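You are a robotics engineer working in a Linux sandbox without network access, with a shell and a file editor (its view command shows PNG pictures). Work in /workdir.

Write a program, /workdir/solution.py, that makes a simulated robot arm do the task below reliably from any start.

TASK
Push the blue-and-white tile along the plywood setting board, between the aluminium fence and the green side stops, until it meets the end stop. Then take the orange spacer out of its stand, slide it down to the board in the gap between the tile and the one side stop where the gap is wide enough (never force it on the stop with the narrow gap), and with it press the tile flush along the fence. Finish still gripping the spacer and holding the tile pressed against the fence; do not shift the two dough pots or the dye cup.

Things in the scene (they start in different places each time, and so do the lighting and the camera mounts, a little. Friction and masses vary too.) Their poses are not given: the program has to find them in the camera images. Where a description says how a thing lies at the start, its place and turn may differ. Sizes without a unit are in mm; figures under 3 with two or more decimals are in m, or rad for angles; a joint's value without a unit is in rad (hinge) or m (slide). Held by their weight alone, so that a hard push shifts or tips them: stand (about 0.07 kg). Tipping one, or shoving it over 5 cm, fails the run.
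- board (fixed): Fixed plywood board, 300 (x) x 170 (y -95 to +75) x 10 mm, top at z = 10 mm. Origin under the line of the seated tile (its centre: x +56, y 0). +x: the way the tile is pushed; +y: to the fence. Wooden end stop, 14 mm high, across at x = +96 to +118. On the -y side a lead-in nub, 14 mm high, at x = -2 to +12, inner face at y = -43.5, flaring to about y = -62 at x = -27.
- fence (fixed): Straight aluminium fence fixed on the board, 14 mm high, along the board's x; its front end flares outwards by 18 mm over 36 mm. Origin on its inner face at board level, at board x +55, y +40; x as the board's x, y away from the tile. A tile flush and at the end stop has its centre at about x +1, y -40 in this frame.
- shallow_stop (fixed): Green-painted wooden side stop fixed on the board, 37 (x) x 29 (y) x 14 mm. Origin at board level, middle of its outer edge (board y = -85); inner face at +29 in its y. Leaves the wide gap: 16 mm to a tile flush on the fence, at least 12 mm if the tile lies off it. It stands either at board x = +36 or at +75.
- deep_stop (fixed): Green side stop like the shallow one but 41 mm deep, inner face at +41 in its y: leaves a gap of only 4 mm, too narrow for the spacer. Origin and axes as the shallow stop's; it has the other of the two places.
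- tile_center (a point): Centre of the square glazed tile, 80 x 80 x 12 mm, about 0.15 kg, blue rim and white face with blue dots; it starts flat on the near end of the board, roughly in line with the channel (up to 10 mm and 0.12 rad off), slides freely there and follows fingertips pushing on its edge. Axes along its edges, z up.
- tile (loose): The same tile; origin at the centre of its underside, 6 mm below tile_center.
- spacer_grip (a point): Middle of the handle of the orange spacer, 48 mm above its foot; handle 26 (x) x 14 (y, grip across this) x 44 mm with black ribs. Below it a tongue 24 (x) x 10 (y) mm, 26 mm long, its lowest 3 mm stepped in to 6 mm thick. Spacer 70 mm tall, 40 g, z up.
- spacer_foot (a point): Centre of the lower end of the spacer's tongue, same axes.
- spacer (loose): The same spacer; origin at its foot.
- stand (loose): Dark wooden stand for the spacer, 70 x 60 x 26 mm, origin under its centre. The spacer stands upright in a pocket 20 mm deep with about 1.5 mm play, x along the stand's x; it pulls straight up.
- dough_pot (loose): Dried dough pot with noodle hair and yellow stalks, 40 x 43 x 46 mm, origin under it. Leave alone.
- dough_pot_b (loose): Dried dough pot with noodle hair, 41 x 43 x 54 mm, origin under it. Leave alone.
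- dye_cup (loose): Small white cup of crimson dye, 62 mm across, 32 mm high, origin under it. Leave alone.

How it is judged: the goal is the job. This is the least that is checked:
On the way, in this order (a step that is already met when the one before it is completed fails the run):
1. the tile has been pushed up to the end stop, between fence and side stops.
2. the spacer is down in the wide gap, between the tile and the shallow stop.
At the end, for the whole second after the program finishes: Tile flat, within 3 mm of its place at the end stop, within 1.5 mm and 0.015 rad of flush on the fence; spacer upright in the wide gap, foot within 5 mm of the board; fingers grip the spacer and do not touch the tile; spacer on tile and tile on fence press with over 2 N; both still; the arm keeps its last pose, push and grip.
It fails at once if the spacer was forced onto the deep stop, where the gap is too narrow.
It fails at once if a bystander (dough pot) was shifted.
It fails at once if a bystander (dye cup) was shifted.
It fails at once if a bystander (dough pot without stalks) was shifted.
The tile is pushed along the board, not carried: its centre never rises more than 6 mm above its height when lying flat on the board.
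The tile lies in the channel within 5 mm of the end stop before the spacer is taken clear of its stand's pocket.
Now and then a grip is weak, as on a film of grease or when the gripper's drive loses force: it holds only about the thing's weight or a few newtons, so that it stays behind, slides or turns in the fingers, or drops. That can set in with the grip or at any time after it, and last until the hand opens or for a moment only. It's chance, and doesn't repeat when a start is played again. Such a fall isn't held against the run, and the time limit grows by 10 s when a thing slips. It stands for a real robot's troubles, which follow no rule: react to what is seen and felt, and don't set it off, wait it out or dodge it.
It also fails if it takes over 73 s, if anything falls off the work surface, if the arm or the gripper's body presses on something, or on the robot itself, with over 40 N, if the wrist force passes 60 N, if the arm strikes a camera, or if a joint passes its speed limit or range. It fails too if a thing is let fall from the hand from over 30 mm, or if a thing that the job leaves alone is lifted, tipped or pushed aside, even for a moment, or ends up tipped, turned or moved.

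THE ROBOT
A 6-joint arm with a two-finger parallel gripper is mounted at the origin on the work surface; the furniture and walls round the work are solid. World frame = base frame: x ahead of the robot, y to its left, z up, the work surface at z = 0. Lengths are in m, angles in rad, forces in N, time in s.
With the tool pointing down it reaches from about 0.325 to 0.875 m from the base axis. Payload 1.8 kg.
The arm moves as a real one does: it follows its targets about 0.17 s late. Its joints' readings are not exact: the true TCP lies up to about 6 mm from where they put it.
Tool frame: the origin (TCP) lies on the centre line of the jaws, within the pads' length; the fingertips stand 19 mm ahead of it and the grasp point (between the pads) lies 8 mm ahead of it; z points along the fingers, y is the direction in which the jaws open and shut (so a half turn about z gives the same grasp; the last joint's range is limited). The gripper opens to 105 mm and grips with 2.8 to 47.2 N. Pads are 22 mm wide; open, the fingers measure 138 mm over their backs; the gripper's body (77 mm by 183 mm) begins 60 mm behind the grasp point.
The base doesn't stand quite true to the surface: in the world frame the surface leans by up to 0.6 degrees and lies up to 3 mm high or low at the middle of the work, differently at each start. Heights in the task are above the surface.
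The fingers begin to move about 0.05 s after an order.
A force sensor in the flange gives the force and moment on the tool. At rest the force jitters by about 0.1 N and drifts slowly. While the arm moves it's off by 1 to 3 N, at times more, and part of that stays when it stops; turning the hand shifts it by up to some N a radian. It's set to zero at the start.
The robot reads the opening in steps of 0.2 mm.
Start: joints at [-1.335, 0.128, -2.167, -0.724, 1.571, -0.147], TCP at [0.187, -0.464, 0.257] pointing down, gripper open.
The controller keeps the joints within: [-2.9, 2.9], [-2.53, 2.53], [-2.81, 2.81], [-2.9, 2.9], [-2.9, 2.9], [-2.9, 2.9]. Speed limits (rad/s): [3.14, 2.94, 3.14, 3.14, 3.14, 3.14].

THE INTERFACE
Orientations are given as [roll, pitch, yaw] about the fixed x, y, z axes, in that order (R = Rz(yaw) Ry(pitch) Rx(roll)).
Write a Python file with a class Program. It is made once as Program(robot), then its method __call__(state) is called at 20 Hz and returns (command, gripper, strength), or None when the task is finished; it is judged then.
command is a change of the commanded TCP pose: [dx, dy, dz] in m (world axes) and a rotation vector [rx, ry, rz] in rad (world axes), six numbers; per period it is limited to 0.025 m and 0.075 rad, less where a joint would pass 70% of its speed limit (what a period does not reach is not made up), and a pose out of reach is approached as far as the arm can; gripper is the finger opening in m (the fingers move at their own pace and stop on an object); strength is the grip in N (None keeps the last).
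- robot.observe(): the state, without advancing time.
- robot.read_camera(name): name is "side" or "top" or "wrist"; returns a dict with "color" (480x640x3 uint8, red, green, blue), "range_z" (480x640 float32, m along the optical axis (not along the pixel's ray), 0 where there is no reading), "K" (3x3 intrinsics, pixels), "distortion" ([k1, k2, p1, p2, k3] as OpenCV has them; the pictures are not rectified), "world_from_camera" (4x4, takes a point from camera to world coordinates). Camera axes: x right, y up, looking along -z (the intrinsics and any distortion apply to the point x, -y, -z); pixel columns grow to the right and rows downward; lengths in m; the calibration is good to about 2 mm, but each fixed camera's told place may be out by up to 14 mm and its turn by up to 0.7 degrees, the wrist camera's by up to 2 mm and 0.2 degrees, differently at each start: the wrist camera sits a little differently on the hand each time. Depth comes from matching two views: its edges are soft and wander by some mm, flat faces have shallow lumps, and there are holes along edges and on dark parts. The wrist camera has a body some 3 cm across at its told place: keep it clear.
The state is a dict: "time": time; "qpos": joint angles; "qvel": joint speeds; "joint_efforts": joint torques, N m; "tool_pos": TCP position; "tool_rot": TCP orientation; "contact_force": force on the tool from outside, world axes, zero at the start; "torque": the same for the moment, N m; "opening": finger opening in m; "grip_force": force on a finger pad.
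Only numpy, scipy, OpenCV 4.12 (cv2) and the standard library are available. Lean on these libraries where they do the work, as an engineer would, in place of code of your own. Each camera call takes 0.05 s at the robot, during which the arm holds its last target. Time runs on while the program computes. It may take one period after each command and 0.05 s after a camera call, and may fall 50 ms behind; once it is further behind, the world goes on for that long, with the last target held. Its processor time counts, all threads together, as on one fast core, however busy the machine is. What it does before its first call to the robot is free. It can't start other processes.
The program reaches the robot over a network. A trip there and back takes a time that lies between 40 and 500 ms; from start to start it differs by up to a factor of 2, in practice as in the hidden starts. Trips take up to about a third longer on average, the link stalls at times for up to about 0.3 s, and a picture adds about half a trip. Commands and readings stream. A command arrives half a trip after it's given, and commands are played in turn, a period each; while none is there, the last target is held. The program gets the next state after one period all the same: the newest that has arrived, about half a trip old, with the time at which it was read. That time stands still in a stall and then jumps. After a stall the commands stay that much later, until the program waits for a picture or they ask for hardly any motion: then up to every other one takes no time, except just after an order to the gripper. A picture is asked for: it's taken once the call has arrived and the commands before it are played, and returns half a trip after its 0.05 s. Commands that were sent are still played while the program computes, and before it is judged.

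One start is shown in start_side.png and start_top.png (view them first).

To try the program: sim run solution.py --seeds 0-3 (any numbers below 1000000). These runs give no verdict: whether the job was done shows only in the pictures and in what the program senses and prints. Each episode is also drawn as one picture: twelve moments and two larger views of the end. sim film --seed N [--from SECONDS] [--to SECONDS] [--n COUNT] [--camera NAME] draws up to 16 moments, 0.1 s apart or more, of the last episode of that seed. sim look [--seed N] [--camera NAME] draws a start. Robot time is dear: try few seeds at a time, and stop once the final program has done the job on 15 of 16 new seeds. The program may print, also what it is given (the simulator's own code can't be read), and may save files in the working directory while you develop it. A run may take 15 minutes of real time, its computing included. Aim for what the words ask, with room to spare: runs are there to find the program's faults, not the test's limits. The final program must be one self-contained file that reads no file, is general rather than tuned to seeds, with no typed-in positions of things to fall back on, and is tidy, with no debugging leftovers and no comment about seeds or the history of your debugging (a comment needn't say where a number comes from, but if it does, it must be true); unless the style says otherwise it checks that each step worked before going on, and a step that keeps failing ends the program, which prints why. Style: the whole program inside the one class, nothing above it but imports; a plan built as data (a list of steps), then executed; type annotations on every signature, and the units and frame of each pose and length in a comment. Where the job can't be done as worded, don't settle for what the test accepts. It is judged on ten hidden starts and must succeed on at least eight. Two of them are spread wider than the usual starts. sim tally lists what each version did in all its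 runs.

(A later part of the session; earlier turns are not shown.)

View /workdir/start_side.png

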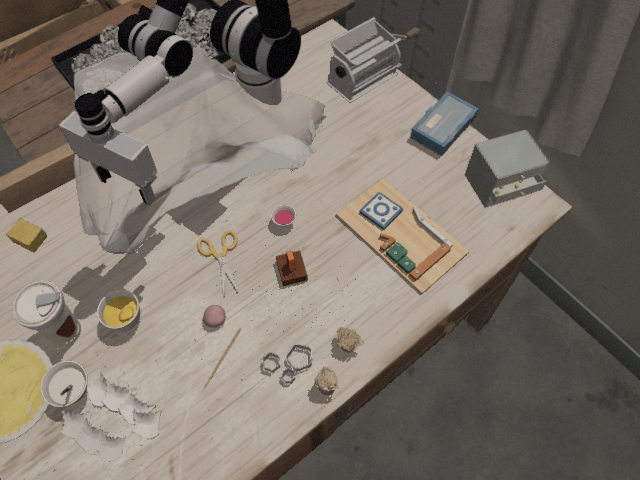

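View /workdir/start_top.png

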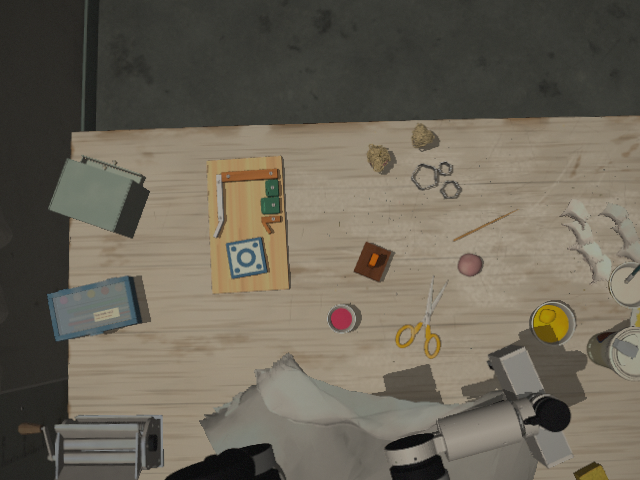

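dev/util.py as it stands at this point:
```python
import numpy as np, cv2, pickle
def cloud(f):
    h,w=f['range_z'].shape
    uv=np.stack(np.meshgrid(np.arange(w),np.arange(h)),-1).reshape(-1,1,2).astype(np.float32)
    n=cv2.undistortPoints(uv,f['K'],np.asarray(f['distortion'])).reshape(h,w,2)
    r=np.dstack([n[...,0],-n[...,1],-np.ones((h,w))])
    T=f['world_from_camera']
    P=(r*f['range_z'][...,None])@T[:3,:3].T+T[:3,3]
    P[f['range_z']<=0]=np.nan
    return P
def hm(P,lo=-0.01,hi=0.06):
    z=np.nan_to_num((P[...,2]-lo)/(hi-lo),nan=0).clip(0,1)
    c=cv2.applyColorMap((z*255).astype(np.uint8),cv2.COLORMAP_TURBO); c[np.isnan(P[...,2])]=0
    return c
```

```bash
cd /workdir; cat > solution.py <<'E'
from __future__ import annotations

from itertools import product
from typing import Any, Callable, Generator, NamedTuple, Sequence

import cv2
import numpy as np
from scipy.optimize import least_squares
from scipy.spatial.transform import Rotation


class Program:
    """Pushes the tile to the end stop, then presses it on the fence with the spacer.

    Units are m, rad, N and s throughout; tables written in mm are scaled by MM.
    A pose is a 4x4 matrix that takes points from a thing's frame to the world frame,
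    unless its comment names another frame. The board, tile and spacer frames are those
    of the task; the hand frame is the tool frame. A box is its low and its high corner.
    Steps and motions are generators that yield one TCP command per control period.
    """

    class Fault(Exception):
        """A step did not work."""

    class Lost(Fault):
        """The spacer is no longer in the hand."""

    class Step(NamedTuple):
        name: str
        action: Callable[[], Generator]
        fallback: str  # the step from which to go on after a fault
        tries: int  # this many faults end the program

    class View(NamedTuple):
        points: np.ndarray  # per pixel, m, world frame; NaN without a reading
        color: np.ndarray
        hsv: np.ndarray
        intrinsics: np.ndarray  # pixels
        distortion: np.ndarray
        camera: np.ndarray  # camera pose, m, world frame

    MM = 0.001
    PERIOD = 0.05  # s

    # Board frame, m.
    BOARD_TOP = 0.010
    STOP_TOP = 0.024
    BOARD_BOX = MM * np.array([[-150, -95, -20], [150, 75, 10]])
    WOOD_BOXES = MM * np.array([[[96, -85, 0], [118, 40, 24]],  # end stop
                                [[-27, -85, 0], [12, -43, 24]]])  # lead-in nub
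    GREEN_CENTRE = MM * np.array([55.5, -67, 24])  # of both side stops' tops together
    STOP_PLACES = (0.036, 0.075)  # x
    SHALLOW_FACE = -0.056  # y
    SEAT = 0.056  # x of the tile's centre at the end stop
    LANE = -0.0015  # y of the tile's centre while it is pushed
    STATIONS = (-0.053, -0.036, 0.046)  # x of the tile's centre where the push is checked
    # Edges x0, y0, x1, y1, z of the foot, z of the top; the raised side is on the left.
    BOARD_EDGES = MM * np.array([
        [8, 40, 90, 40, 10, 24], [105, 50, 8, 50, 10, 24],  # fence
        [96, 34, 96, -38, 10, 24], [118, -80, 118, 34, 10, 24],  # end stop
        [22, -85, 50, -85, 10, 24], [61, -85, 89, -85, 10, 24],  # side stops
        [-2, -60, -2, -82, 10, 24],  # nub
        [-140, -95, 140, -95, 0, 10], [140, 75, -140, 75, 0, 10]])  # plywood

    # Tile frame, m.
    TILE_HALF = 0.040
    TILE_EDGES = MM * np.array([  # of the white face, laid out like BOARD_EDGES
        [-30, -33, 30, -33, 12, 12], [33, -30, 33, 30, 12, 12],
        [30, 33, -30, 33, 12, 12], [-33, 30, -33, -30, 12, 12]])

    # Spacer frame, m.
    SPACER_HEIGHT = 0.070
    TONGUE_HALF = 0.005  # y
    SPACER_BOXES = MM * np.array([[[-13, -7, 26], [13, 7, 70]],
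                                  [[-12, -5, 3], [12, 5, 30]],
                                  [[-12, -3, 0], [12, 3, 6]]])
    STAND_BOX = MM * np.array([[-37, -32, -10], [37, 32, 20]])  # with the spacer in its pocket
    DOWN = np.diag([1.0, -1.0, -1.0, 1.0])  # turns an upright frame into a hand pointing down
    TOP_GRASP = np.array([[1, 0, 0, 0], [0, -1, 0, 0], [0, 0, -1, 0.053], [0, 0, 0, 1]])  # hand pose

    # Hand frame, m.
    FINGERTIP = 0.019  # z
    GRASP_POINT = 0.008  # z
    PAD_ROOT = -0.0273  # z of the pads' upper ends
    PAD_HALF = 0.011  # x
    FINGER_THICKNESS = 0.0165  # y
    HAND_BOXES = MM * np.array([[[-39, -92, -140], [39, 92, -52]],  # body
                                [[55, -30, -152], [91, 6, -116]],  # camera
                                [[-50, -50, -330], [50, 50, -140]]])  # wrist

    # Finger openings, m.
    WIDE_OPENING = 0.100
    PUSH_OPENING = 0.034
    GRASP_MARGIN = 0.018  # added to the width of what is gripped

    # TCP heights above the work surface, m.
    OVERVIEW_HEIGHT = 0.190
    TRAVEL_HEIGHT = 0.140

    # Forces, N.
    GRIP = 32.0
    PRESS = 8.0
    JAM = 9.0

    # ------------------------------------------------------------------ plan

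    def __init__(self, robot: Any) -> None:
        self.robot = robot
        self.plan = [
            self.Step("survey", self._survey, "survey", 4),
            self.Step("inspect board", self._inspect_board, "inspect board", 3),
            self.Step("push tile", self._push_tile, "inspect board", 3),
            self.Step("find spacer", self._find_spacer, "find spacer", 4),
            self.Step("take spacer", self._take_spacer, "find spacer", 5),
            self.Step("carry spacer", self._carry_spacer, "carry spacer", 4),
            self.Step("lower spacer", self._lower_spacer, "carry spacer", 4),
            self.Step("press tile", self._press_tile, "lower spacer", 5),
        ]
        self.state: dict[str, Any] = {}
        self.stalled = False  # the newest state is the same as the one before
        self.picture_times: list[float] = []  # s that each picture took
        self.rays: dict[str, np.ndarray] = {}  # per camera and pixel, camera frame, unit depth
        self.fixed_cameras = ["top", "side"]
        self.opening = self.WIDE_OPENING
        self.holding = False
        self.aim = np.eye(4)  # hand pose once all commands are played, m, world frame
        self.told_mount = np.eye(4)  # told pose of the wrist camera, m, hand frame
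        self.mount = np.eye(4)  # its calibrated pose, m, hand frame
        self.board = np.eye(4)  # pose, m, world frame
        self.tile = np.eye(4)  # pose, m, board frame
        self.spacer = np.eye(4)  # pose when last seen or felt, m, world frame
        self.grasp = self.TOP_GRASP  # hand pose, m, spacer frame
        self.stand: np.ndarray | None = None  # pose of the spacer in its pocket, m, world frame
        self.gap_x = 0.0  # place of the shallow stop, m, board frame
        self.obstacles = np.empty((0, 3))  # points on tall things, m, board frame
        self.saturation = 120.0  # least saturation that counts as the spacer's orange
        self.commands = self._execute()

    def __call__(self, state: dict[str, Any]) -> tuple[np.ndarray, float, float] | None:
        self.stalled = state["time"] <= self.state.get("time", -1.0)
        self.state = state
        command = next(self.commands, None)
        return None if command is None else (command, self.opening, self.GRIP)

    def _execute(self) -> Generator:
        """Runs the plan, going back after a fault until a step has used up its tries."""
        names = [step.name for step in self.plan]
        faults = dict.fromkeys(names, 0)
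        self.aim = self._hand()
        index = 0
        while index < len(self.plan):
            step = self.plan[index]
            try:
                yield from step.action()
                index += 1
            except self.Fault as fault:
                faults[step.name] += 1
                print(f"{self.state['time']:.1f} s, {step.name}: {fault}")
                if faults[step.name] >= step.tries:
                    print(f"Giving up: '{step.name}' failed {step.tries} times.")
                    return
                index = names.index("find spacer" if isinstance(fault, self.Lost) else step.fallback)
        print("Done: the spacer holds the tile against the fence.")

    # ----------------------------------------------------------------- steps

    def _survey(self) -> Generator:
        """Calibrates the wrist camera and finds board and spacer roughly with a fixed camera."""
        yield from self._wait(0.05)
        self._calibrate_wrist()
        name = self.fixed_cameras[0]
        self.fixed_cameras.reverse()
        frame = self._read(name)
        view = self._view(name, frame, frame["world_from_camera"])
        self.board = self._fit_board(view, self._guess_board(view))
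        self.spacer = self._guess_spacer(view)
        points = self._local(self.board, view.points[::2, ::2].reshape(-1, 3))
        spacer = self._local(self.board, self.spacer[:3, 3])
        apart = np.linalg.norm(points[:, :2] - spacer[:2], axis=1) > 0.045
        self.obstacles = points[apart & (points[:, 2] > 0.030) & (points[:, 2] < 0.200)]

    def _inspect_board(self) -> Generator:
        """Measures board and tile from above and tells the shallow stop from the deep one."""
        yield from self._rise(self.TRAVEL_HEIGHT)
        self.opening = self.WIDE_OPENING
        yield from self._move(self.board @ self._pose((0, 0, self.OVERVIEW_HEIGHT)) @ self.DOWN)
        view = yield from self._look()
        self.board = self._fit_board(view, self._guess_board(view))
        self.tile = self._fit_tile(view, self._guess_tile(view))
        # Points on the deep stop's top, for either of its places; m, board frame.
        probes = np.array([(x, self.SHALLOW_FACE + 0.005, self.STOP_TOP) for x in self.STOP_PLACES])
        heights = self._sample(view, self._heights(view, self.board), self._apply(self.board, probes))
        if not abs(heights[0] - heights[1]) > 0.006:
            raise self.Fault("the two side stops cannot be told apart")
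        self.gap_x = self.STOP_PLACES[int(np.argmin(heights))]

    def _push_tile(self) -> Generator:
        """Steers the tile into the channel with both fingertips and feels for the end stop."""
        reach = self.TILE_HALF + self.PAD_HALF  # m from the TCP to the pushed tile's centre
        height = self.FINGERTIP + 0.004  # m, TCP above the board's top
        self.opening = self.PUSH_OPENING
        behind = self.board @ self.tile @ self._pose((-reach - 0.007, 0, height)) @ self.DOWN
        yield from self._move(self._shifted(behind, (0, 0, 0.020)))
        yield from self._settle()
        yield from self._move(behind, speed=0.03, limit=self.JAM)
        yield from self._move(behind @ self._pose((0.007, 0, 0)), speed=0.03, limit=self.JAM)
        for station in self.STATIONS:
            if station < self.tile[0, 3] + 0.004:
                continue
            rear = self._apply(self.tile, np.array([-self.TILE_HALF, 0, 0]))  # m, board frame
            pads = self._local(self.board, self._apply(self.aim, np.array([self.PAD_HALF, 0, 0])))
            goal = (station - reach, self.LANE + pads[1] - rear[1], self.BOARD_TOP + height)
            yield from self._move(self.board @ self._pose(goal) @ self.DOWN, speed=0.03, limit=self.JAM)
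            view = yield from self._look()
            self.board = self._fit_board(view, self.board)
            self.tile = self._fit_tile(view, self._guess_tile(view))
        approach = self.SEAT - self.tile[0, 3] - 0.002  # m
        yield from self._move(self._shifted(self.aim, (approach, 0, 0)), speed=0.015, limit=self.JAM)
        yield from self._settle()
        met = yield from self._creep((1, 0, 0), distance=0.007, force=3.0)
        yield from self._move(self._shifted(self.aim, (-0.006, 0, 0)), speed=0.03)
        yield from self._move(self._shifted(self.aim, (0, 0, 0.050)))
        self._track((yield from self._look()))
        short = self.SEAT - self.tile[0, 3]  # m
        if not met or abs(short) > 0.0015:
            raise self.Fault(f"the tile has not met the end stop ({short / self.MM:.1f} mm short)")

    def _find_spacer(self) -> Generator:
        """Measures the spacer from above, searching from higher up if it has left its place."""
        yield from self._rise(self.TRAVEL_HEIGHT - 0.020)
        self.opening = self.WIDE_OPENING
        try:
            yield from self._view_spacer(self.TRAVEL_HEIGHT)
        except self.Fault:
            yield from self._view_spacer(self.OVERVIEW_HEIGHT + 0.080)
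            yield from self._view_spacer(self.TRAVEL_HEIGHT)
        if self.stand is None:
            self.stand = self.spacer

    def _take_spacer(self) -> Generator:
        """Grips the handle and checks that the spacer comes along when the hand starts to lift."""
        self.grasp, width = self._choose_grasp()
        hand = self.spacer @ self.grasp
        self.opening = width + self.GRASP_MARGIN
        if not self._upright(self.spacer):
            yield from self._move(self._shifted(hand, (0, 0, 0.110)))
        yield from self._move(self._shifted(hand, (0, 0, 0.045)))
        yield from self._settle()
        yield from self._move(hand, speed=0.05, limit=self.JAM)
        yield from self._settle()
        self.opening = 0.0
        yield from self._wait(self._lag() + 0.2)
        if abs(self.state["opening"] - width) > 0.003 or self._grip_is_weak():
            yield from self._release()
            raise self.Lost("the fingers did not close firmly on the handle")
        self.holding = True
        yield from self._move(self._shifted(self.aim, (0, 0, 0.010)), speed=0.03)
        before = self.spacer[2, 3]  # m, world frame
        self._measure_grasp((yield from self._look()))
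        if self._upright(self.spacer) and self.spacer[2, 3] - before < 0.006:
            yield from self._release()
            raise self.Lost("the spacer stayed behind")

    def _carry_spacer(self) -> Generator:
        """Lifts the spacer over what is in the way and brings it upright above the wide gap."""
        start = self._local(self.board, self._held()[:3, 3])  # foot, m, board frame
        route = np.linspace(start[:2], (self.gap_x, self.SHALLOW_FACE), 20)
        near = np.linalg.norm(self.obstacles[:, None, :2] - route, axis=2).min(axis=1) < 0.045
        height = self.obstacles[near, 2].max(initial=0.028) + 0.014  # foot above the surface, m
        if not self._upright(self._held()):
            height += 0.050
        yield from self._move(self._shifted(self.aim, (0, 0, max(height - start[2], 0.0))), speed=0.08)
        yield from self._move(self._hand_at_gap(height), speed=0.2)

    def _lower_spacer(self) -> Generator:
        """Lines the tongue up with the wide gap and slides it down until it touches the board."""
        for _ in range(4):
            height = self._local(self.board, self._held()[:3, 3])[2]  # foot above the surface, m
            height = np.clip(height, self.BOARD_TOP + 0.003, self.STOP_TOP + 0.010)
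            view = yield from self._look()
            self._track(view)
            self._measure_grasp(view)
            goal = self._hand_at_gap(height)
            error = np.linalg.inv(self.spacer) @ goal @ np.linalg.inv(self.grasp)  # spacer frame
            yield from self._move(goal, speed=0.05, limit=self.JAM)
            if abs(error[0, 3]) < 0.002 and abs(error[1, 3]) < 0.001 and abs(error[2, 3]) < 0.004:
                break
        else:
            raise self.Fault("the spacer does not stay lined up with the gap")
        yield from self._move(self._hand_at_gap(self.BOARD_TOP + 0.003), speed=0.012, limit=5.0)
        yield from self._settle()
        touched = yield from self._creep((0, 0, -1), distance=0.007, force=2.0)
        yield from self._move(self._shifted(self.aim, (0, 0, 0.0016)), speed=0.02)
        if not touched:
            raise self.Fault("the spacer did not reach the board")

    def _press_tile(self) -> Generator:
        """Presses the tile on the fence, then checks force, grip and poses."""
        self._measure_grasp((yield from self._look()))
        yield from self._require_good_grip()
        rest = yield from self._mean_force()
        yield from self._creep((0, 1, 0), distance=0.010, force=self.PRESS / 2)
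        for _ in range(6):
            yield from self._wait(self._lag())
            push = (rest - (yield from self._mean_force())) @ self.board[:3, 1]
            if abs(push - self.PRESS) < 2.0 or self._grip_is_weak():
                break
            step = np.clip((self.PRESS - push) * 0.0001, -0.0006, 0.0006)  # m along the board's y
            yield from self._move(self._shifted(self.aim, (0, step, 0)))
        view = yield from self._look()
        self._track(view)
        self._measure_grasp(view)
        push = (rest - (yield from self._mean_force())) @ self.board[:3, 1]
        flaw = self._final_flaw(push)
        if flaw:
            yield from self._move(self._shifted(self.aim, (0, -0.003, 0)), speed=0.01)
            yield from self._require_good_grip()
            raise self.Fault(flaw)

    # ---------------------------------------------------- parts of the steps

    def _final_flaw(self, push: float) -> str:
        """Says what is wrong with the end state, if anything; push is in N towards the fence."""
        spacer = np.linalg.inv(self.board) @ self.spacer  # pose, m, board frame
        if self._grip_is_weak():
            return "the grip has gone weak"
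        if not 0.6 * self.PRESS < push < 2.0 * self.PRESS:
            return f"the push is {push:.1f} N"
        if abs(self.tile[0, 3] - self.SEAT) > 0.0025:
            return "the tile has left the end stop"
        if abs(self.tile[1, 3]) > 0.001 or abs(self.tile[1, 0]) > 0.012:
            return "the tile is not flush on the fence"
        if spacer[2, 3] > self.BOARD_TOP + 0.003 or spacer[2, 2] < np.cos(0.06):
            return "the spacer is not upright on the board"
        return ""

    def _grip_is_weak(self) -> bool:
        return self.state["grip_force"] < 0.5 * self.GRIP

    def _require_good_grip(self) -> Generator:
        """Leaves the spacer standing in the gap, to be taken anew, if this grip cannot press."""
        error = np.linalg.inv(self.TOP_GRASP) @ self.grasp  # m, hand frame
        askew = Rotation.from_matrix(error[:3, :3]).magnitude() > 0.25
        if askew or np.linalg.norm(error[:3, 3]) > 0.014 or self._grip_is_weak():
            yield from self._release()
            raise self.Lost("the grip is not fit for pressing; taking the spacer anew")

    def _release(self) -> Generator:
        """Opens the fingers gently and draws them back along their length."""
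        self.holding = False
        start = self.state["opening"]  # m
        for extra in np.linspace(0.001, 0.014, 8):
            self.opening = start + extra
            yield from self._wait(self.PERIOD)
        yield from self._settle()
        yield from self._move(self.aim @ self._pose((0, 0, -0.045)), speed=0.08)

    def _view_spacer(self, height: float) -> Generator:
        """Looks for the spacer from a TCP height (m above the surface) over its last known place."""
        x, y, _ = self._local(self.board, self._apply(self.spacer, np.array([0, 0, 0.035])))
        yield from self._move(self.board @ self._pose((x - 0.010, y, height)) @ self.DOWN)
        self.view = yield from self._look()
        self.spacer = self._locate_spacer(self.view)

    def _choose_grasp(self) -> tuple[np.ndarray, float]:
        """Returns a hand pose (m, spacer frame) and the width (m) that it grips.

        A fallen spacer is taken at a slant, so that the opposite slant stands it upright.
        """
        if self._upright(self.spacer):
            grasps = [self._pose(yaw=yaw) @ self.TOP_GRASP for yaw in (0.0, np.pi)]
            facing = [(self.spacer @ grasp)[:3, 0] @ self.board[:3, 0] for grasp in grasps]
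            self.spacer = self.spacer @ grasps[int(np.argmax(facing))] @ np.linalg.inv(self.TOP_GRASP)
            return self.TOP_GRASP, 0.014
        raise self.Fault("fallen")

    def _hand_at_gap(self, height: float) -> np.ndarray:
        """Hand pose that holds the spacer upright mid-gap, its foot a height (m) above the surface."""
        tile_edge = self.tile[1, 3] - self.TILE_HALF + self.tile[1, 0] * (self.gap_x - self.tile[0, 3])
        foot = (self.gap_x, (tile_edge + self.SHALLOW_FACE) / 2, height)  # m, board frame
        return self.board @ self._pose(foot) @ self.grasp

    # ---------------------------------------------------------------- motion

    def _hand(self) -> np.ndarray:
        """Hand pose as the joints report it, m, world frame."""
        return self._rigid(self.state["tool_pos"], Rotation.from_euler("xyz", self.state["tool_rot"]))

    def _held(self) -> np.ndarray:
        """Pose of the gripped spacer once all commands are played, m, world frame."""
        return self.aim @ np.linalg.inv(self.grasp)

    def _lag(self) -> float:
        """Time (s) from a command until the readings show it; a picture takes about one trip."""
        return 0.25 + float(np.median(self.picture_times))

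    def _send(self, pose: np.ndarray) -> Generator:
        """Commands a hand pose (m, world frame) for one period and watches the grip."""
        turn = Rotation.from_matrix(pose[:3, :3] @ self.aim[:3, :3].T).as_rotvec()
        shift = pose[:3, 3] - self.aim[:3, 3]
        self.aim = pose
        yield np.concatenate([shift, turn])
        if self.holding and self.state["opening"] < 0.005:
            self.holding = False
            self.spacer = self._hand() @ np.linalg.inv(self.grasp)
            raise self.Lost("the spacer slipped out of the fingers")

    def _wait(self, seconds: float) -> Generator:
        for _ in range(round(seconds / self.PERIOD)):
            yield from self._send(self.aim)

    def _settle(self) -> Generator:
        """Waits until the arm is still; later moves start from where it really stopped."""
        start = self.state["time"]
        still = 0
        while self.state["time"] < start + (2.0 if still < 2 else self._lag()):
            before = self.state["tool_pos"]
            yield from self._send(self.aim)
            if not self.stalled:
                still = still + 1 if np.linalg.norm(self.state["tool_pos"] - before) < 0.0002 else 0
        self.aim = self._hand()

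    def _move(self, goal: np.ndarray, speed: float = 0.3, limit: float = np.inf) -> Generator:
        """Moves the hand straight to a pose (m, world frame) at a mean speed (m/s).

        It backs off and faults if the force changes by more than the limit (N).
        Yaw is not wrapped, which keeps the last joint away from the ends of its range.
        """
        ends = np.array([np.r_[pose[:3, 3], Rotation.from_matrix((pose @ self.DOWN)[:3, :3]).as_euler("xyz")]
                         for pose in (self.aim, goal)])
        change = ends[1] - ends[0]
        length, angle = np.linalg.norm(change[:3]), np.linalg.norm(change[3:])
        duration = max(length / speed, 2.2 * np.sqrt(length), angle / 0.85, self.PERIOD)
        rest = self.state["contact_force"]
        for phase in np.linspace(0, 1, int(np.ceil(duration / self.PERIOD)) + 1)[1:]:
            point = ends[0] + change * phase ** 2 * (3 - 2 * phase)
            yield from self._send(self._rigid(point[:3], Rotation.from_euler("xyz", point[3:])) @ self.DOWN)
            force = np.linalg.norm(self.state["contact_force"] - rest)
            if force > limit:
                yield from self._send(self._pose(-0.004 * change[:3] / max(length, 1e-6)) @ self._hand())
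                yield from self._settle()
                raise self.Fault(f"the hand met an obstacle ({force:.0f} N)")

    def _rise(self, height: float) -> Generator:
        """Lifts the TCP to at least a height (m) above the work surface."""
        missing = height - self._local(self.board, self.aim[:3, 3])[2]
        if missing > 0:
            yield from self._move(self._shifted(self.aim, (0, 0, missing)))

    def _creep(self, direction: Sequence[float], distance: float, force: float) -> Generator:
        """Creeps up to a distance (m) along a board axis; returns whether a force (N) opposed it."""
        step = 0.0001  # m per period: the arm is stiff and its readings come late
        rest = yield from self._mean_force()
        axis = self.board[:3, :3] @ direction
        while (rest - self.state["contact_force"]) @ axis < force:
            if distance <= 0:
                return False
            advance = 0.0 if self.stalled else step
            distance -= advance
            yield from self._send(self._pose(advance * axis) @ self.aim)
        return True

    def _mean_force(self) -> Generator:
        """Holds still for a moment; returns the mean force on the tool, N, world axes."""
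        readings = []
        for _ in range(4):
            yield from self._send(self.aim)
            readings.append(self.state["contact_force"])
        return np.mean(readings, axis=0)

    # --------------------------------------------------------------- cameras

    def _read(self, name: str) -> dict[str, Any]:
        frame = self.robot.read_camera(name)
        asked, self.state = self.state["time"], self.robot.observe()
        self.picture_times.append(self.state["time"] - asked)
        return frame

    def _view(self, name: str, frame: dict[str, Any], camera: np.ndarray) -> Program.View:
        """Turns a camera frame into points in the frame in which the camera's pose (m) is given."""
        intrinsics, distortion = np.asarray(frame["K"], float), np.asarray(frame["distortion"], float)
        depth = cv2.medianBlur(frame["range_z"], 3 if name == "wrist" else 5)
        depth[depth <= 0] = np.nan
        if name not in self.rays:
            pixels = np.indices(depth.shape, np.float32)[::-1].reshape(2, -1).T
            flat = cv2.undistortPoints(pixels[:, None].copy(), intrinsics, distortion).reshape(*depth.shape, 2)
            self.rays[name] = np.dstack([flat[..., 0], -flat[..., 1], -np.ones_like(depth)])
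        points = cv2.transform(self.rays[name] * depth[..., None], camera[:3])
        hsv = cv2.cvtColor(frame["color"], cv2.COLOR_RGB2HSV)
        return self.View(points, frame["color"], hsv, intrinsics, distortion, camera)

    def _look(self) -> Generator:
        """Lets the arm come to rest; returns the wrist camera's view."""
        yield from self._settle()
        frame = self._read("wrist")
        return self._view("wrist", frame, frame["world_from_camera"] @ np.linalg.inv(self.told_mount) @ self.mount)

    def _calibrate_wrist(self) -> None:
        """Corrects the wrist camera's place on the hand by where it sees the open finger pads."""
        frame = self._read("wrist")
        self.told_mount = np.linalg.inv(self._hand()) @ frame["world_from_camera"]
        x, y, z = self._view("wrist", frame, self.told_mount).points.reshape(-1, 3).T  # m, hand frame
        outward = np.abs(y) - self.state["opening"] / 2
        along, middle, within = np.abs(z + 0.008) < 0.012, np.abs(x) < 0.005, np.abs(outward - 0.0045) < 0.002
        inner = along & middle & (np.abs(outward) < 0.004)
        faces = (x[along & within & (np.abs(x - self.PAD_HALF) < 0.004)],
                 y[inner & (y < 0)], y[inner & (y > 0)],
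                 z[middle & within & (np.abs(z - self.PAD_ROOT) < 0.004)])
        if min(map(len, faces)) < 20:
            raise self.Fault("the wrist camera does not see the finger pads")
        front, left, right, root = map(np.median, faces)
        self.mount = self._pose((self.PAD_HALF - front, -(left + right) / 2, self.PAD_ROOT - root)) @ self.told_mount

    def _sample(self, view: Program.View, image: np.ndarray, points: np.ndarray) -> np.ndarray:
        """Reads a float image where points (m, world frame) appear in it; NaN outside."""
        local = self._local(view.camera, points.reshape(-1, 3)) * (1, -1, -1)
        pixels = cv2.projectPoints(local, np.zeros(3), np.zeros(3), view.intrinsics, view.distortion)[0]
        grid = pixels.astype(np.float32).reshape(len(points), -1, 2)
        return cv2.remap(image, grid, None, cv2.INTER_LINEAR, borderValue=np.nan).reshape(points.shape[:-1])

    @staticmethod
    def _heights(view: Program.View, pose: np.ndarray) -> np.ndarray:
        """The z (m) of every pixel in the frame of a pose."""
        return cv2.transform(view.points, np.linalg.inv(pose)[2:3])

    @staticmethod
    def _coloured(view: Program.View, hues: tuple[int, int], saturation: float) -> np.ndarray:
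        """Mask of the pixels that have a depth reading, a hue in a range and enough saturation."""
        mask = cv2.inRange(view.hsv, (hues[0], int(saturation), 25), (hues[1], 255, 255))
        return (mask > 0) & np.isfinite(view.points[..., 2])

    @staticmethod
    def _blobs(mask: np.ndarray, bridge: int, least: int) -> list[np.ndarray]:
        """Masks of the largest blobs, largest first; bridged gaps and least area are in pixels."""
        joined = cv2.dilate(mask.astype(np.uint8), np.ones((bridge, bridge), np.uint8))
        labels = cv2.connectedComponents(joined)[1]
        areas = np.bincount(labels[mask])
        return [mask & (labels == label) for label in np.argsort(-areas)[:4] if areas[label] >= least]

    # -------------------------------------------------------- board and tile

    def _track(self, view: Program.View) -> None:
        """Updates the poses of board and tile, which have moved little if at all."""
        self.board = self._fit_board(view, self.board)
        self.tile = self._fit_tile(view, self._pose((self.SEAT, self.LANE, self.BOARD_TOP)))

    def _guess_board(self, view: Program.View) -> np.ndarray:
        """Rough board pose: turns its relief about the green stops until it matches the depth."""
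        places, normals, feet, tops = self._edge_points(self.BOARD_EDGES, 0.012)
        relief = np.r_[np.c_[places - 0.005 * normals, tops], np.c_[places + 0.005 * normals, feet]]
        green = self._coloured(view, (55, 90), 55) & (np.abs(view.points[..., 2] - self.STOP_TOP) < 0.035)
        best, best_score = None, 0.4
        for blob in self._blobs(green, bridge=9, least=80):
            centre = view.points[blob].mean(axis=0)
            poses = [self._pose(centre, yaw) @ self._pose(-self.GREEN_CENTRE) for yaw in np.arange(-np.pi, np.pi, 0.04)]
            expected = np.array([self._apply(pose, relief) for pose in poses])
            seen = self._sample(view, view.points[..., 2].copy(), expected)
            scores = np.nan_to_num(np.exp(-((seen - expected[..., 2]) / 0.007) ** 2)).mean(axis=1)
            if scores.max() > best_score:
                best, best_score = poses[int(scores.argmax())], scores.max()
        if best is None:
            raise self.Fault("the board is not in view")
        return best

    def _fit_board(self, view: Program.View, board: np.ndarray) -> np.ndarray:
        """Refines a board pose: height and lean from its face and the table, the rest from edges."""
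        for tolerance in (0.008, 0.004, 0.002):
            points = self._local(board, view.points[::6, ::6].reshape(-1, 3))
            on_board = self._box_distance(points * (1, 1, 0), self.BOARD_BOX) < 0
            rise = points[:, 2] - self.BOARD_TOP * on_board
            flat = np.abs(rise) < tolerance
            slope_x, slope_y, offset = np.linalg.lstsq(
                np.c_[points[flat, :2], np.ones(flat.sum())], rise[flat], rcond=None)[0]
            board = board @ self._rigid((0, 0, offset), Rotation.from_rotvec((slope_y, -slope_x, 0)))
        heights = self._heights(view, board)
        heights[heights > self.STOP_TOP + 0.006] = np.nan
        return self._fit_edges("board", view, heights, board, self.BOARD_EDGES)

    def _guess_tile(self, view: Program.View) -> np.ndarray:
        """Rough tile pose (m, board frame) from the outline of its blue rim."""
        level = np.abs(self._heights(view, self.board) - 0.021) < 0.004
        for blob in self._blobs(self._coloured(view, (95, 120), 60) & level, bridge=5, least=300):
            points = self._local(self.board, view.points[blob])
            centre, sides, degrees = cv2.minAreaRect(points[:, :2].astype(np.float32))
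            if np.allclose(sides, 2 * self.TILE_HALF, atol=0.008):
                return self._pose((*centre, self.BOARD_TOP), np.radians((degrees + 45) % 90 - 45))
        raise self.Fault("the tile is not in view")

    def _fit_tile(self, view: Program.View, tile: np.ndarray) -> np.ndarray:
        """Refines a tile pose (m, board frame) on the border of its white face and blue rim."""
        red, _, blue = cv2.split(view.color.astype(np.float32) + 1)
        whiteness = red / blue
        whiteness[~(np.abs(self._heights(view, self.board) - 0.022) < 0.004)] = np.nan
        return np.linalg.inv(self.board) @ self._fit_edges("tile", view, whiteness, self.board @ tile, self.TILE_EDGES)

    def _fit_edges(self, name: str, view: Program.View, image: np.ndarray,
                   pose: np.ndarray, edges: np.ndarray) -> np.ndarray:
        """Slides and turns a pose in its plane until its edges lie where the image steps down."""
        places, normals, feet, tops = self._edge_points(edges, 0.003)
        levers = np.c_[normals, places[:, 0] * normals[:, 1] - places[:, 1] * normals[:, 0]]
        for reach in (0.007, 0.004, 0.003):  # m searched on either side of an edge
            # A wall that faces the camera is met half way up; any other shows only its top.
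            facing = ((self._local(pose, view.camera[:3, 3])[:2] - places) * normals).sum(axis=1) > 0
            centres = np.c_[places, np.where(facing, (feet + tops) / 2, tops)]
            offsets, pitch = np.linspace(-reach, reach, 21, retstep=True)
            probes = centres[:, None] + offsets[:, None] * np.pad(normals, ((0, 0), (0, 1)))[:, None]
            profiles = self._sample(view, image, self._apply(pose, probes))
            if np.isfinite(profiles).mean() < 0.15:
                raise self.Fault(f"the {name} is hidden")
            is_relief = (tops > feet).all()
            profiles -= ((feet + tops) / 2)[:, None] if is_relief else np.nanpercentile(profiles, (15, 85)).mean()
            steps = (profiles[:, :-1] > 0) & (profiles[:, 1:] <= 0)
            rows = np.flatnonzero(steps.any(axis=1))
            if len(rows) < 25:
                raise self.Fault(f"too few edges of the {name} are in view")
            columns = np.where(steps[rows], np.abs(offsets[:-1] + pitch / 2), np.inf).argmin(axis=1)
            above, below = profiles[rows, columns], profiles[rows, columns + 1]
            found = offsets[columns] + pitch * above / (above - below)
            fit = least_squares(self._edge_errors, np.zeros(3), args=(levers[rows], found),
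                                loss="soft_l1", f_scale=0.3, x_scale=(0.001, 0.001, 0.02))
            pose = pose @ self._pose((fit.x[0], fit.x[1], 0), fit.x[2])
        if np.median(np.abs(fit.fun)) > 1.5:
            raise self.Fault(f"the edges of the {name} do not match")
        return pose

    @classmethod
    def _edge_errors(cls, change: np.ndarray, levers: np.ndarray, found: np.ndarray) -> np.ndarray:
        """What a change (x, y in m, yaw) leaves of the found edge offsets (m), in mm."""
        return (levers @ change - found) / cls.MM

    @staticmethod
    def _edge_points(edges: np.ndarray, spacing: float) -> tuple[np.ndarray, ...]:
        """Places along edges, with outward normals, foot and top heights; m, the edges' frame."""
        rows = []
        for x0, y0, x1, y1, foot, top in edges:
            length = np.hypot(x1 - x0, y1 - y0)
            for x, y in np.linspace((x0, y0), (x1, y1), int(length / spacing) + 1):
                rows.append((x, y, (y1 - y0) / length, (x0 - x1) / length, foot, top))
        table = np.array(rows)
        return table[:, :2], table[:, 2:4], table[:, 4], table[:, 5]

    # ---------------------------------------------------------------- spacer

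    def _guess_spacer(self, view: Program.View) -> np.ndarray:
        """Rough spacer pose: an orange top at the right height, with a stand's top all round it."""
        heights = self._heights(view, self.board)
        for blob in self._blobs(self._coloured(view, (5, 24), 100) & (np.abs(heights - 0.073) < 0.017), 3, 10):
            x, y, _ = self._local(self.board, np.median(view.points[blob], axis=0))
            ring = np.array([(x + 0.023 * np.cos(turn), y + 0.023 * np.sin(turn), 0.026)
                             for turn in np.linspace(0, 2 * np.pi, 24)])  # m, board frame
            if np.mean(np.abs(self._sample(view, heights, self._apply(self.board, ring)) - 0.026) < 0.008) > 0.5:
                return self.board @ self._pose((x, y, 0.006))
        raise self.Fault("the spacer is not in view")

    def _orange(self, view: Program.View) -> np.ndarray:
        """Mask of the spacer's colour, less the table and the known wooden parts."""
        mask = self._coloured(view, (5, 24), self.saturation)
        mask = cv2.erode(mask.astype(np.uint8), np.ones((3, 3), np.uint8)) > 0
        points = self._local(self.board, view.points[mask])
        keep = points[:, 2] > (0.032 if self.stand is None else 0.004)
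        for box in (self.BOARD_BOX, *self.WOOD_BOXES):
            keep &= self._box_distance(points, box) > 0.003
        if self.stand is not None:
            keep &= self._box_distance(self._local(self.stand, view.points[mask]), self.STAND_BOX) > 0.003
        mask[mask] = keep
        return mask

    def _locate_spacer(self, view: Program.View) -> np.ndarray:
        """Pose of the free spacer, standing or lying."""
        for blob in self._blobs(self._orange(view), bridge=11, least=250):
            points = view.points[blob].astype(float)
            fits = [self._fit_spacer(points, guess, range(6)) for guess in self._spacer_guesses(points)]
            misfits = [misfit for _, misfit in fits]
            if fits and min(misfits) < 0.001:
                self.saturation = 0.8 * float(np.median(view.hsv[blob][:, 1]))
                return fits[int(np.argmin(misfits))][0]
        raise self.Fault("the spacer is not in view")

    def _spacer_guesses(self, points: np.ndarray) -> list[np.ndarray]:
        """Spacer poses that could explain a blob of points (m, world frame)."""
        local = self._local(self.board, points)
        top = np.percentile(local[:, 2], 90)
        standing = top > 0.062
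        outline = local[local[:, 2] > top - 0.005] if standing else local
        centre, sides, degrees = cv2.minAreaRect(outline[:, :2].astype(np.float32))
        yaw = np.radians(degrees + (90 if sides[0] < sides[1] else 0))  # of the long side
        if standing:
            return [self.board @ self._pose((*centre, top - self.SPACER_HEIGHT), yaw)]
        return []

    def _measure_grasp(self, view: Program.View) -> None:
        """Updates how the spacer sits in the fingers, between which it can slide and turn."""
        hand = view.camera @ np.linalg.inv(self.mount)
        points = view.points[self._orange(view)].astype(float)
        local = self._local(hand, points)
        points = points[(np.abs(local[:, 1]) < self.state["opening"] / 2) & (np.linalg.norm(local, axis=1) < 0.09)]
        if len(points) < 100:
            raise self.Fault("the spacer is not seen between the fingers")
        across_x = abs(self.grasp[0, 1]) > 0.7
        spacer, misfit = self._fit_spacer(points, hand @ np.linalg.inv(self.grasp), (1, 2, 3) if across_x else (0, 2, 4))
        if misfit > 0.001:
            raise self.Fault("the spacer's pose in the fingers is unclear")
        self.spacer, self.grasp = spacer, np.linalg.inv(spacer) @ hand

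    def _fit_spacer(self, points: np.ndarray, guess: np.ndarray, free: Sequence[int]) -> tuple[np.ndarray, float]:
        """Fits the spacer's surface to points (m, world frame); returns its pose and mean misfit (m).

        free picks from shifts along (0-2) and turns about (3-5) the spacer's axes.
        """
        points = points[::max(len(points) // 400, 1)]
        top = self._pose((0, 0, self.SPACER_HEIGHT))  # pivot of the turns, spacer frame
        scale = np.array([self.MM] * 3 + [0.03] * 3)  # m and rad per unit of the fit

        def moved(values: np.ndarray) -> np.ndarray:
            change = scale * (values @ np.eye(6)[list(free)])
            return guess @ top @ self._rigid(change[:3], Rotation.from_rotvec(change[3:])) @ np.linalg.inv(top)

        def errors(values: np.ndarray) -> np.ndarray:
            local = self._local(moved(values), points)
            distances = np.min([self._box_distance(local, box) for box in self.SPACER_BOXES], axis=0)
            return np.r_[distances / self.MM, 0.2 * values]

        fit = least_squares(errors, np.zeros(len(free)), loss="soft_l1", f_scale=0.4, ftol=1e-4, max_nfev=40)
        return moved(fit.x), float(np.abs(fit.fun[:len(points)]).clip(0, 3).mean() * self.MM)

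    def _upright(self, spacer: np.ndarray) -> bool:
        """Whether a spacer pose stands, or leans only a little."""
        return bool(spacer[:3, 2] @ self.board[:3, 2] > 0.8)

    # -------------------------------------------------------------- geometry

    def _shifted(self, pose: np.ndarray, shift: Sequence[float]) -> np.ndarray:
        """A pose moved by a shift given in m along the board's axes."""
        return self._pose(self.board[:3, :3] @ shift) @ pose

    @classmethod
    def _pose(cls, position: Sequence[float] = (0, 0, 0), yaw: float = 0.0) -> np.ndarray:
        """Pose from a position (m) and a turn about z, in the caller's frame."""
        return cls._rigid(position, Rotation.from_rotvec((0, 0, yaw)))

    @staticmethod
    def _rigid(position: Sequence[float], rotation: Rotation) -> np.ndarray:
        """Pose from a position (m) and a rotation, in the caller's frame."""
        pose = np.eye(4)
        pose[:3, :3], pose[:3, 3] = rotation.as_matrix(), position
        return pose

    @staticmethod
    def _apply(pose: np.ndarray, points: np.ndarray) -> np.ndarray:
        """Takes points (m) out of the frame of a pose."""
        return points @ pose[:3, :3].T + pose[:3, 3]

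    @staticmethod
    def _local(pose: np.ndarray, points: np.ndarray) -> np.ndarray:
        """Takes points (m) into the frame of a pose."""
        return (points - pose[:3, 3]) @ pose[:3, :3]

    @staticmethod
    def _box_distance(points: np.ndarray, box: np.ndarray) -> np.ndarray:
        """Distance (m) of points from a box in the same frame, negative inside it."""
        excess = np.maximum(box[0] - points, points - box[1])
        return np.linalg.norm(np.maximum(excess, 0), axis=-1) + np.minimum(excess.max(axis=-1), 0)
E
cat > dev/t3.py <<'E'
import sys,glob,time;sys.path[:0]=['dev','.']
from util import *
from solution import *
np.set_printoptions(suppress=True,linewidth=200,precision=2)
def s(T): return np.r_[T[:3,3]*1000,Rotation.from_matrix(T[:3,:3]).as_euler('xyz')*1000]
class Rb:
    def read_camera(s,n): return s.f
    def observe(s): return s.f['state']
ims=[]
for fn in sorted(glob.glob('data/p1*')):
    d,log=pickle.load(open(fn,'rb'))
    r=Rb();p=Program(r);r.f=d['b10'];p.state=r.f['state'];p._calibrate_wrist();print('cal',s(p.mount)-s(p.told_mount))
    t=time.time();v=p._view('top',d['top'],d['top']['world_from_camera']);g=p._guess_board(v);p.board=p._fit_board(v,g);print('top',s(g),s(p.board),s(p._guess_spacer(v)),time.time()-t)
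    for n in ['b19','b10','b06','b04','s16','s12']:
        f=d[n];t=time.time();v=p._view('wrist',f,f['world_from_camera']@np.linalg.inv(p.told_mount)@p.mount)
        if n[0]=='s': print(n,s(p._locate_spacer(v)),p.saturation,time.time()-t);continue
        if n=='b19':p.board=p._guess_board(v);print('g',s(p.board))
        p.board=p._fit_board(v,p.board);print(n,s(p.board),time.time()-t)
        if n=='b19':
            g=p._guess_tile(v);p.tile=p._fit_tile(v,g);print('tile',s(g),s(p.tile))
            E=np.array([[-36,-40,36,-40,0,12],[40,-36,40,36,0,12],[36,40,-36,40,0,12],[-40,36,-40,-36,0,12]])*.001
            T=p.board@p.tile;print('tile by depth',s(np.linalg.inv(p.board)@p._fit_edges('t',v,p._heights(v,T),T,E)))
        if n in('b19',):
            X,Y=np.meshgrid(np.arange(-160,160,.2),np.arange(85,-105,-.2));W=p._apply(p.board,np.dstack([X,Y,X*0+23.5])*.001)
            im=np.nan_to_num(np.dstack([p._sample(v,v.color[...,c].astype(np.float32),W) for c in (2,1,0)])).astype(np.uint8)
            def px(x,y): return int(round((x*1000+160)*5)),int(round((85-y*1000)*5))
            for e in p.BOARD_EDGES[:7]: cv2.line(im,px(*e[:2]),px(*e[2:4]),(0,0,255),1)
            for e in p.TILE_EDGES: cv2.line(im,px(*p._apply(p.tile,np.r_[e[:2],0])[:2]),px(*p._apply(p.tile,np.r_[e[2:4],0])[:2]),(0,0,255),1)
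            for y in(-.056,-.044):cv2.line(im,px(.01,y),px(.1,y),(255,0,255),1)
            ims.append(im)
cv2.imwrite('m.png',np.vstack(ims))
E
OMP_NUM_THREADS=1 python3 dev/t3.py
```

View /workdir/m.png

```text
cal [ 0.66  0.21 -0.56  0.    0.    0.  ]
top [546.15   7.41   5.51   0.     0.   -61.59] [547.72   7.87   7.83  -5.53   5.41 -49.33] [ 482.06 -305.88   15.85   -5.53    5.41  -49.33] 0.06868433952331543
g [549.64  15.23  -2.09   0.     0.   -61.59]
b19 [550.81  14.34  -0.58   4.47  13.25 -56.05] 0.03540396690368652
tile [-86.76   6.78  10.     0.     0.    25.23] [-86.29   6.9   10.     0.     0.    29.08]
tile by depth [-85.9    7.    10.     0.     0.    28.55]
b10 [550.84  14.22  -0.46   4.4   13.32 -56.79] 0.015918731689453125
b06 [550.82  14.06  -0.36   4.32  13.43 -57.41] 0.016182422637939453
b04 [550.73  13.95  -0.32   4.38  13.5  -55.28] 0.016036510467529297
s16 [ 482.99 -295.1     5.33   35.84   14.63  321.44] 204.0 0.018163681030273438
s12 [ 484.04 -296.34    5.39   12.48    1.95  328.24] 204.0 0.016106367111206055
Traceback (most recent call last):
  File "/workdir/dev/t3.py", line 12, in <module>
    r=Rb();p=Program(r);r.f=d['b10'];p.state=r.f['state'];p._calibrate_wrist();print('cal',s(p.mount)-s(p.told_mount))
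                                                          ~~~~~~~~~~~~~~~~~~^^
  File "/workdir/solution.py", line 510, in _calibrate_wrist
    raise self.Fault("the wrist camera does not see the finger pads")
solution.Program.Fault: the wrist camera does not see the finger pads
```

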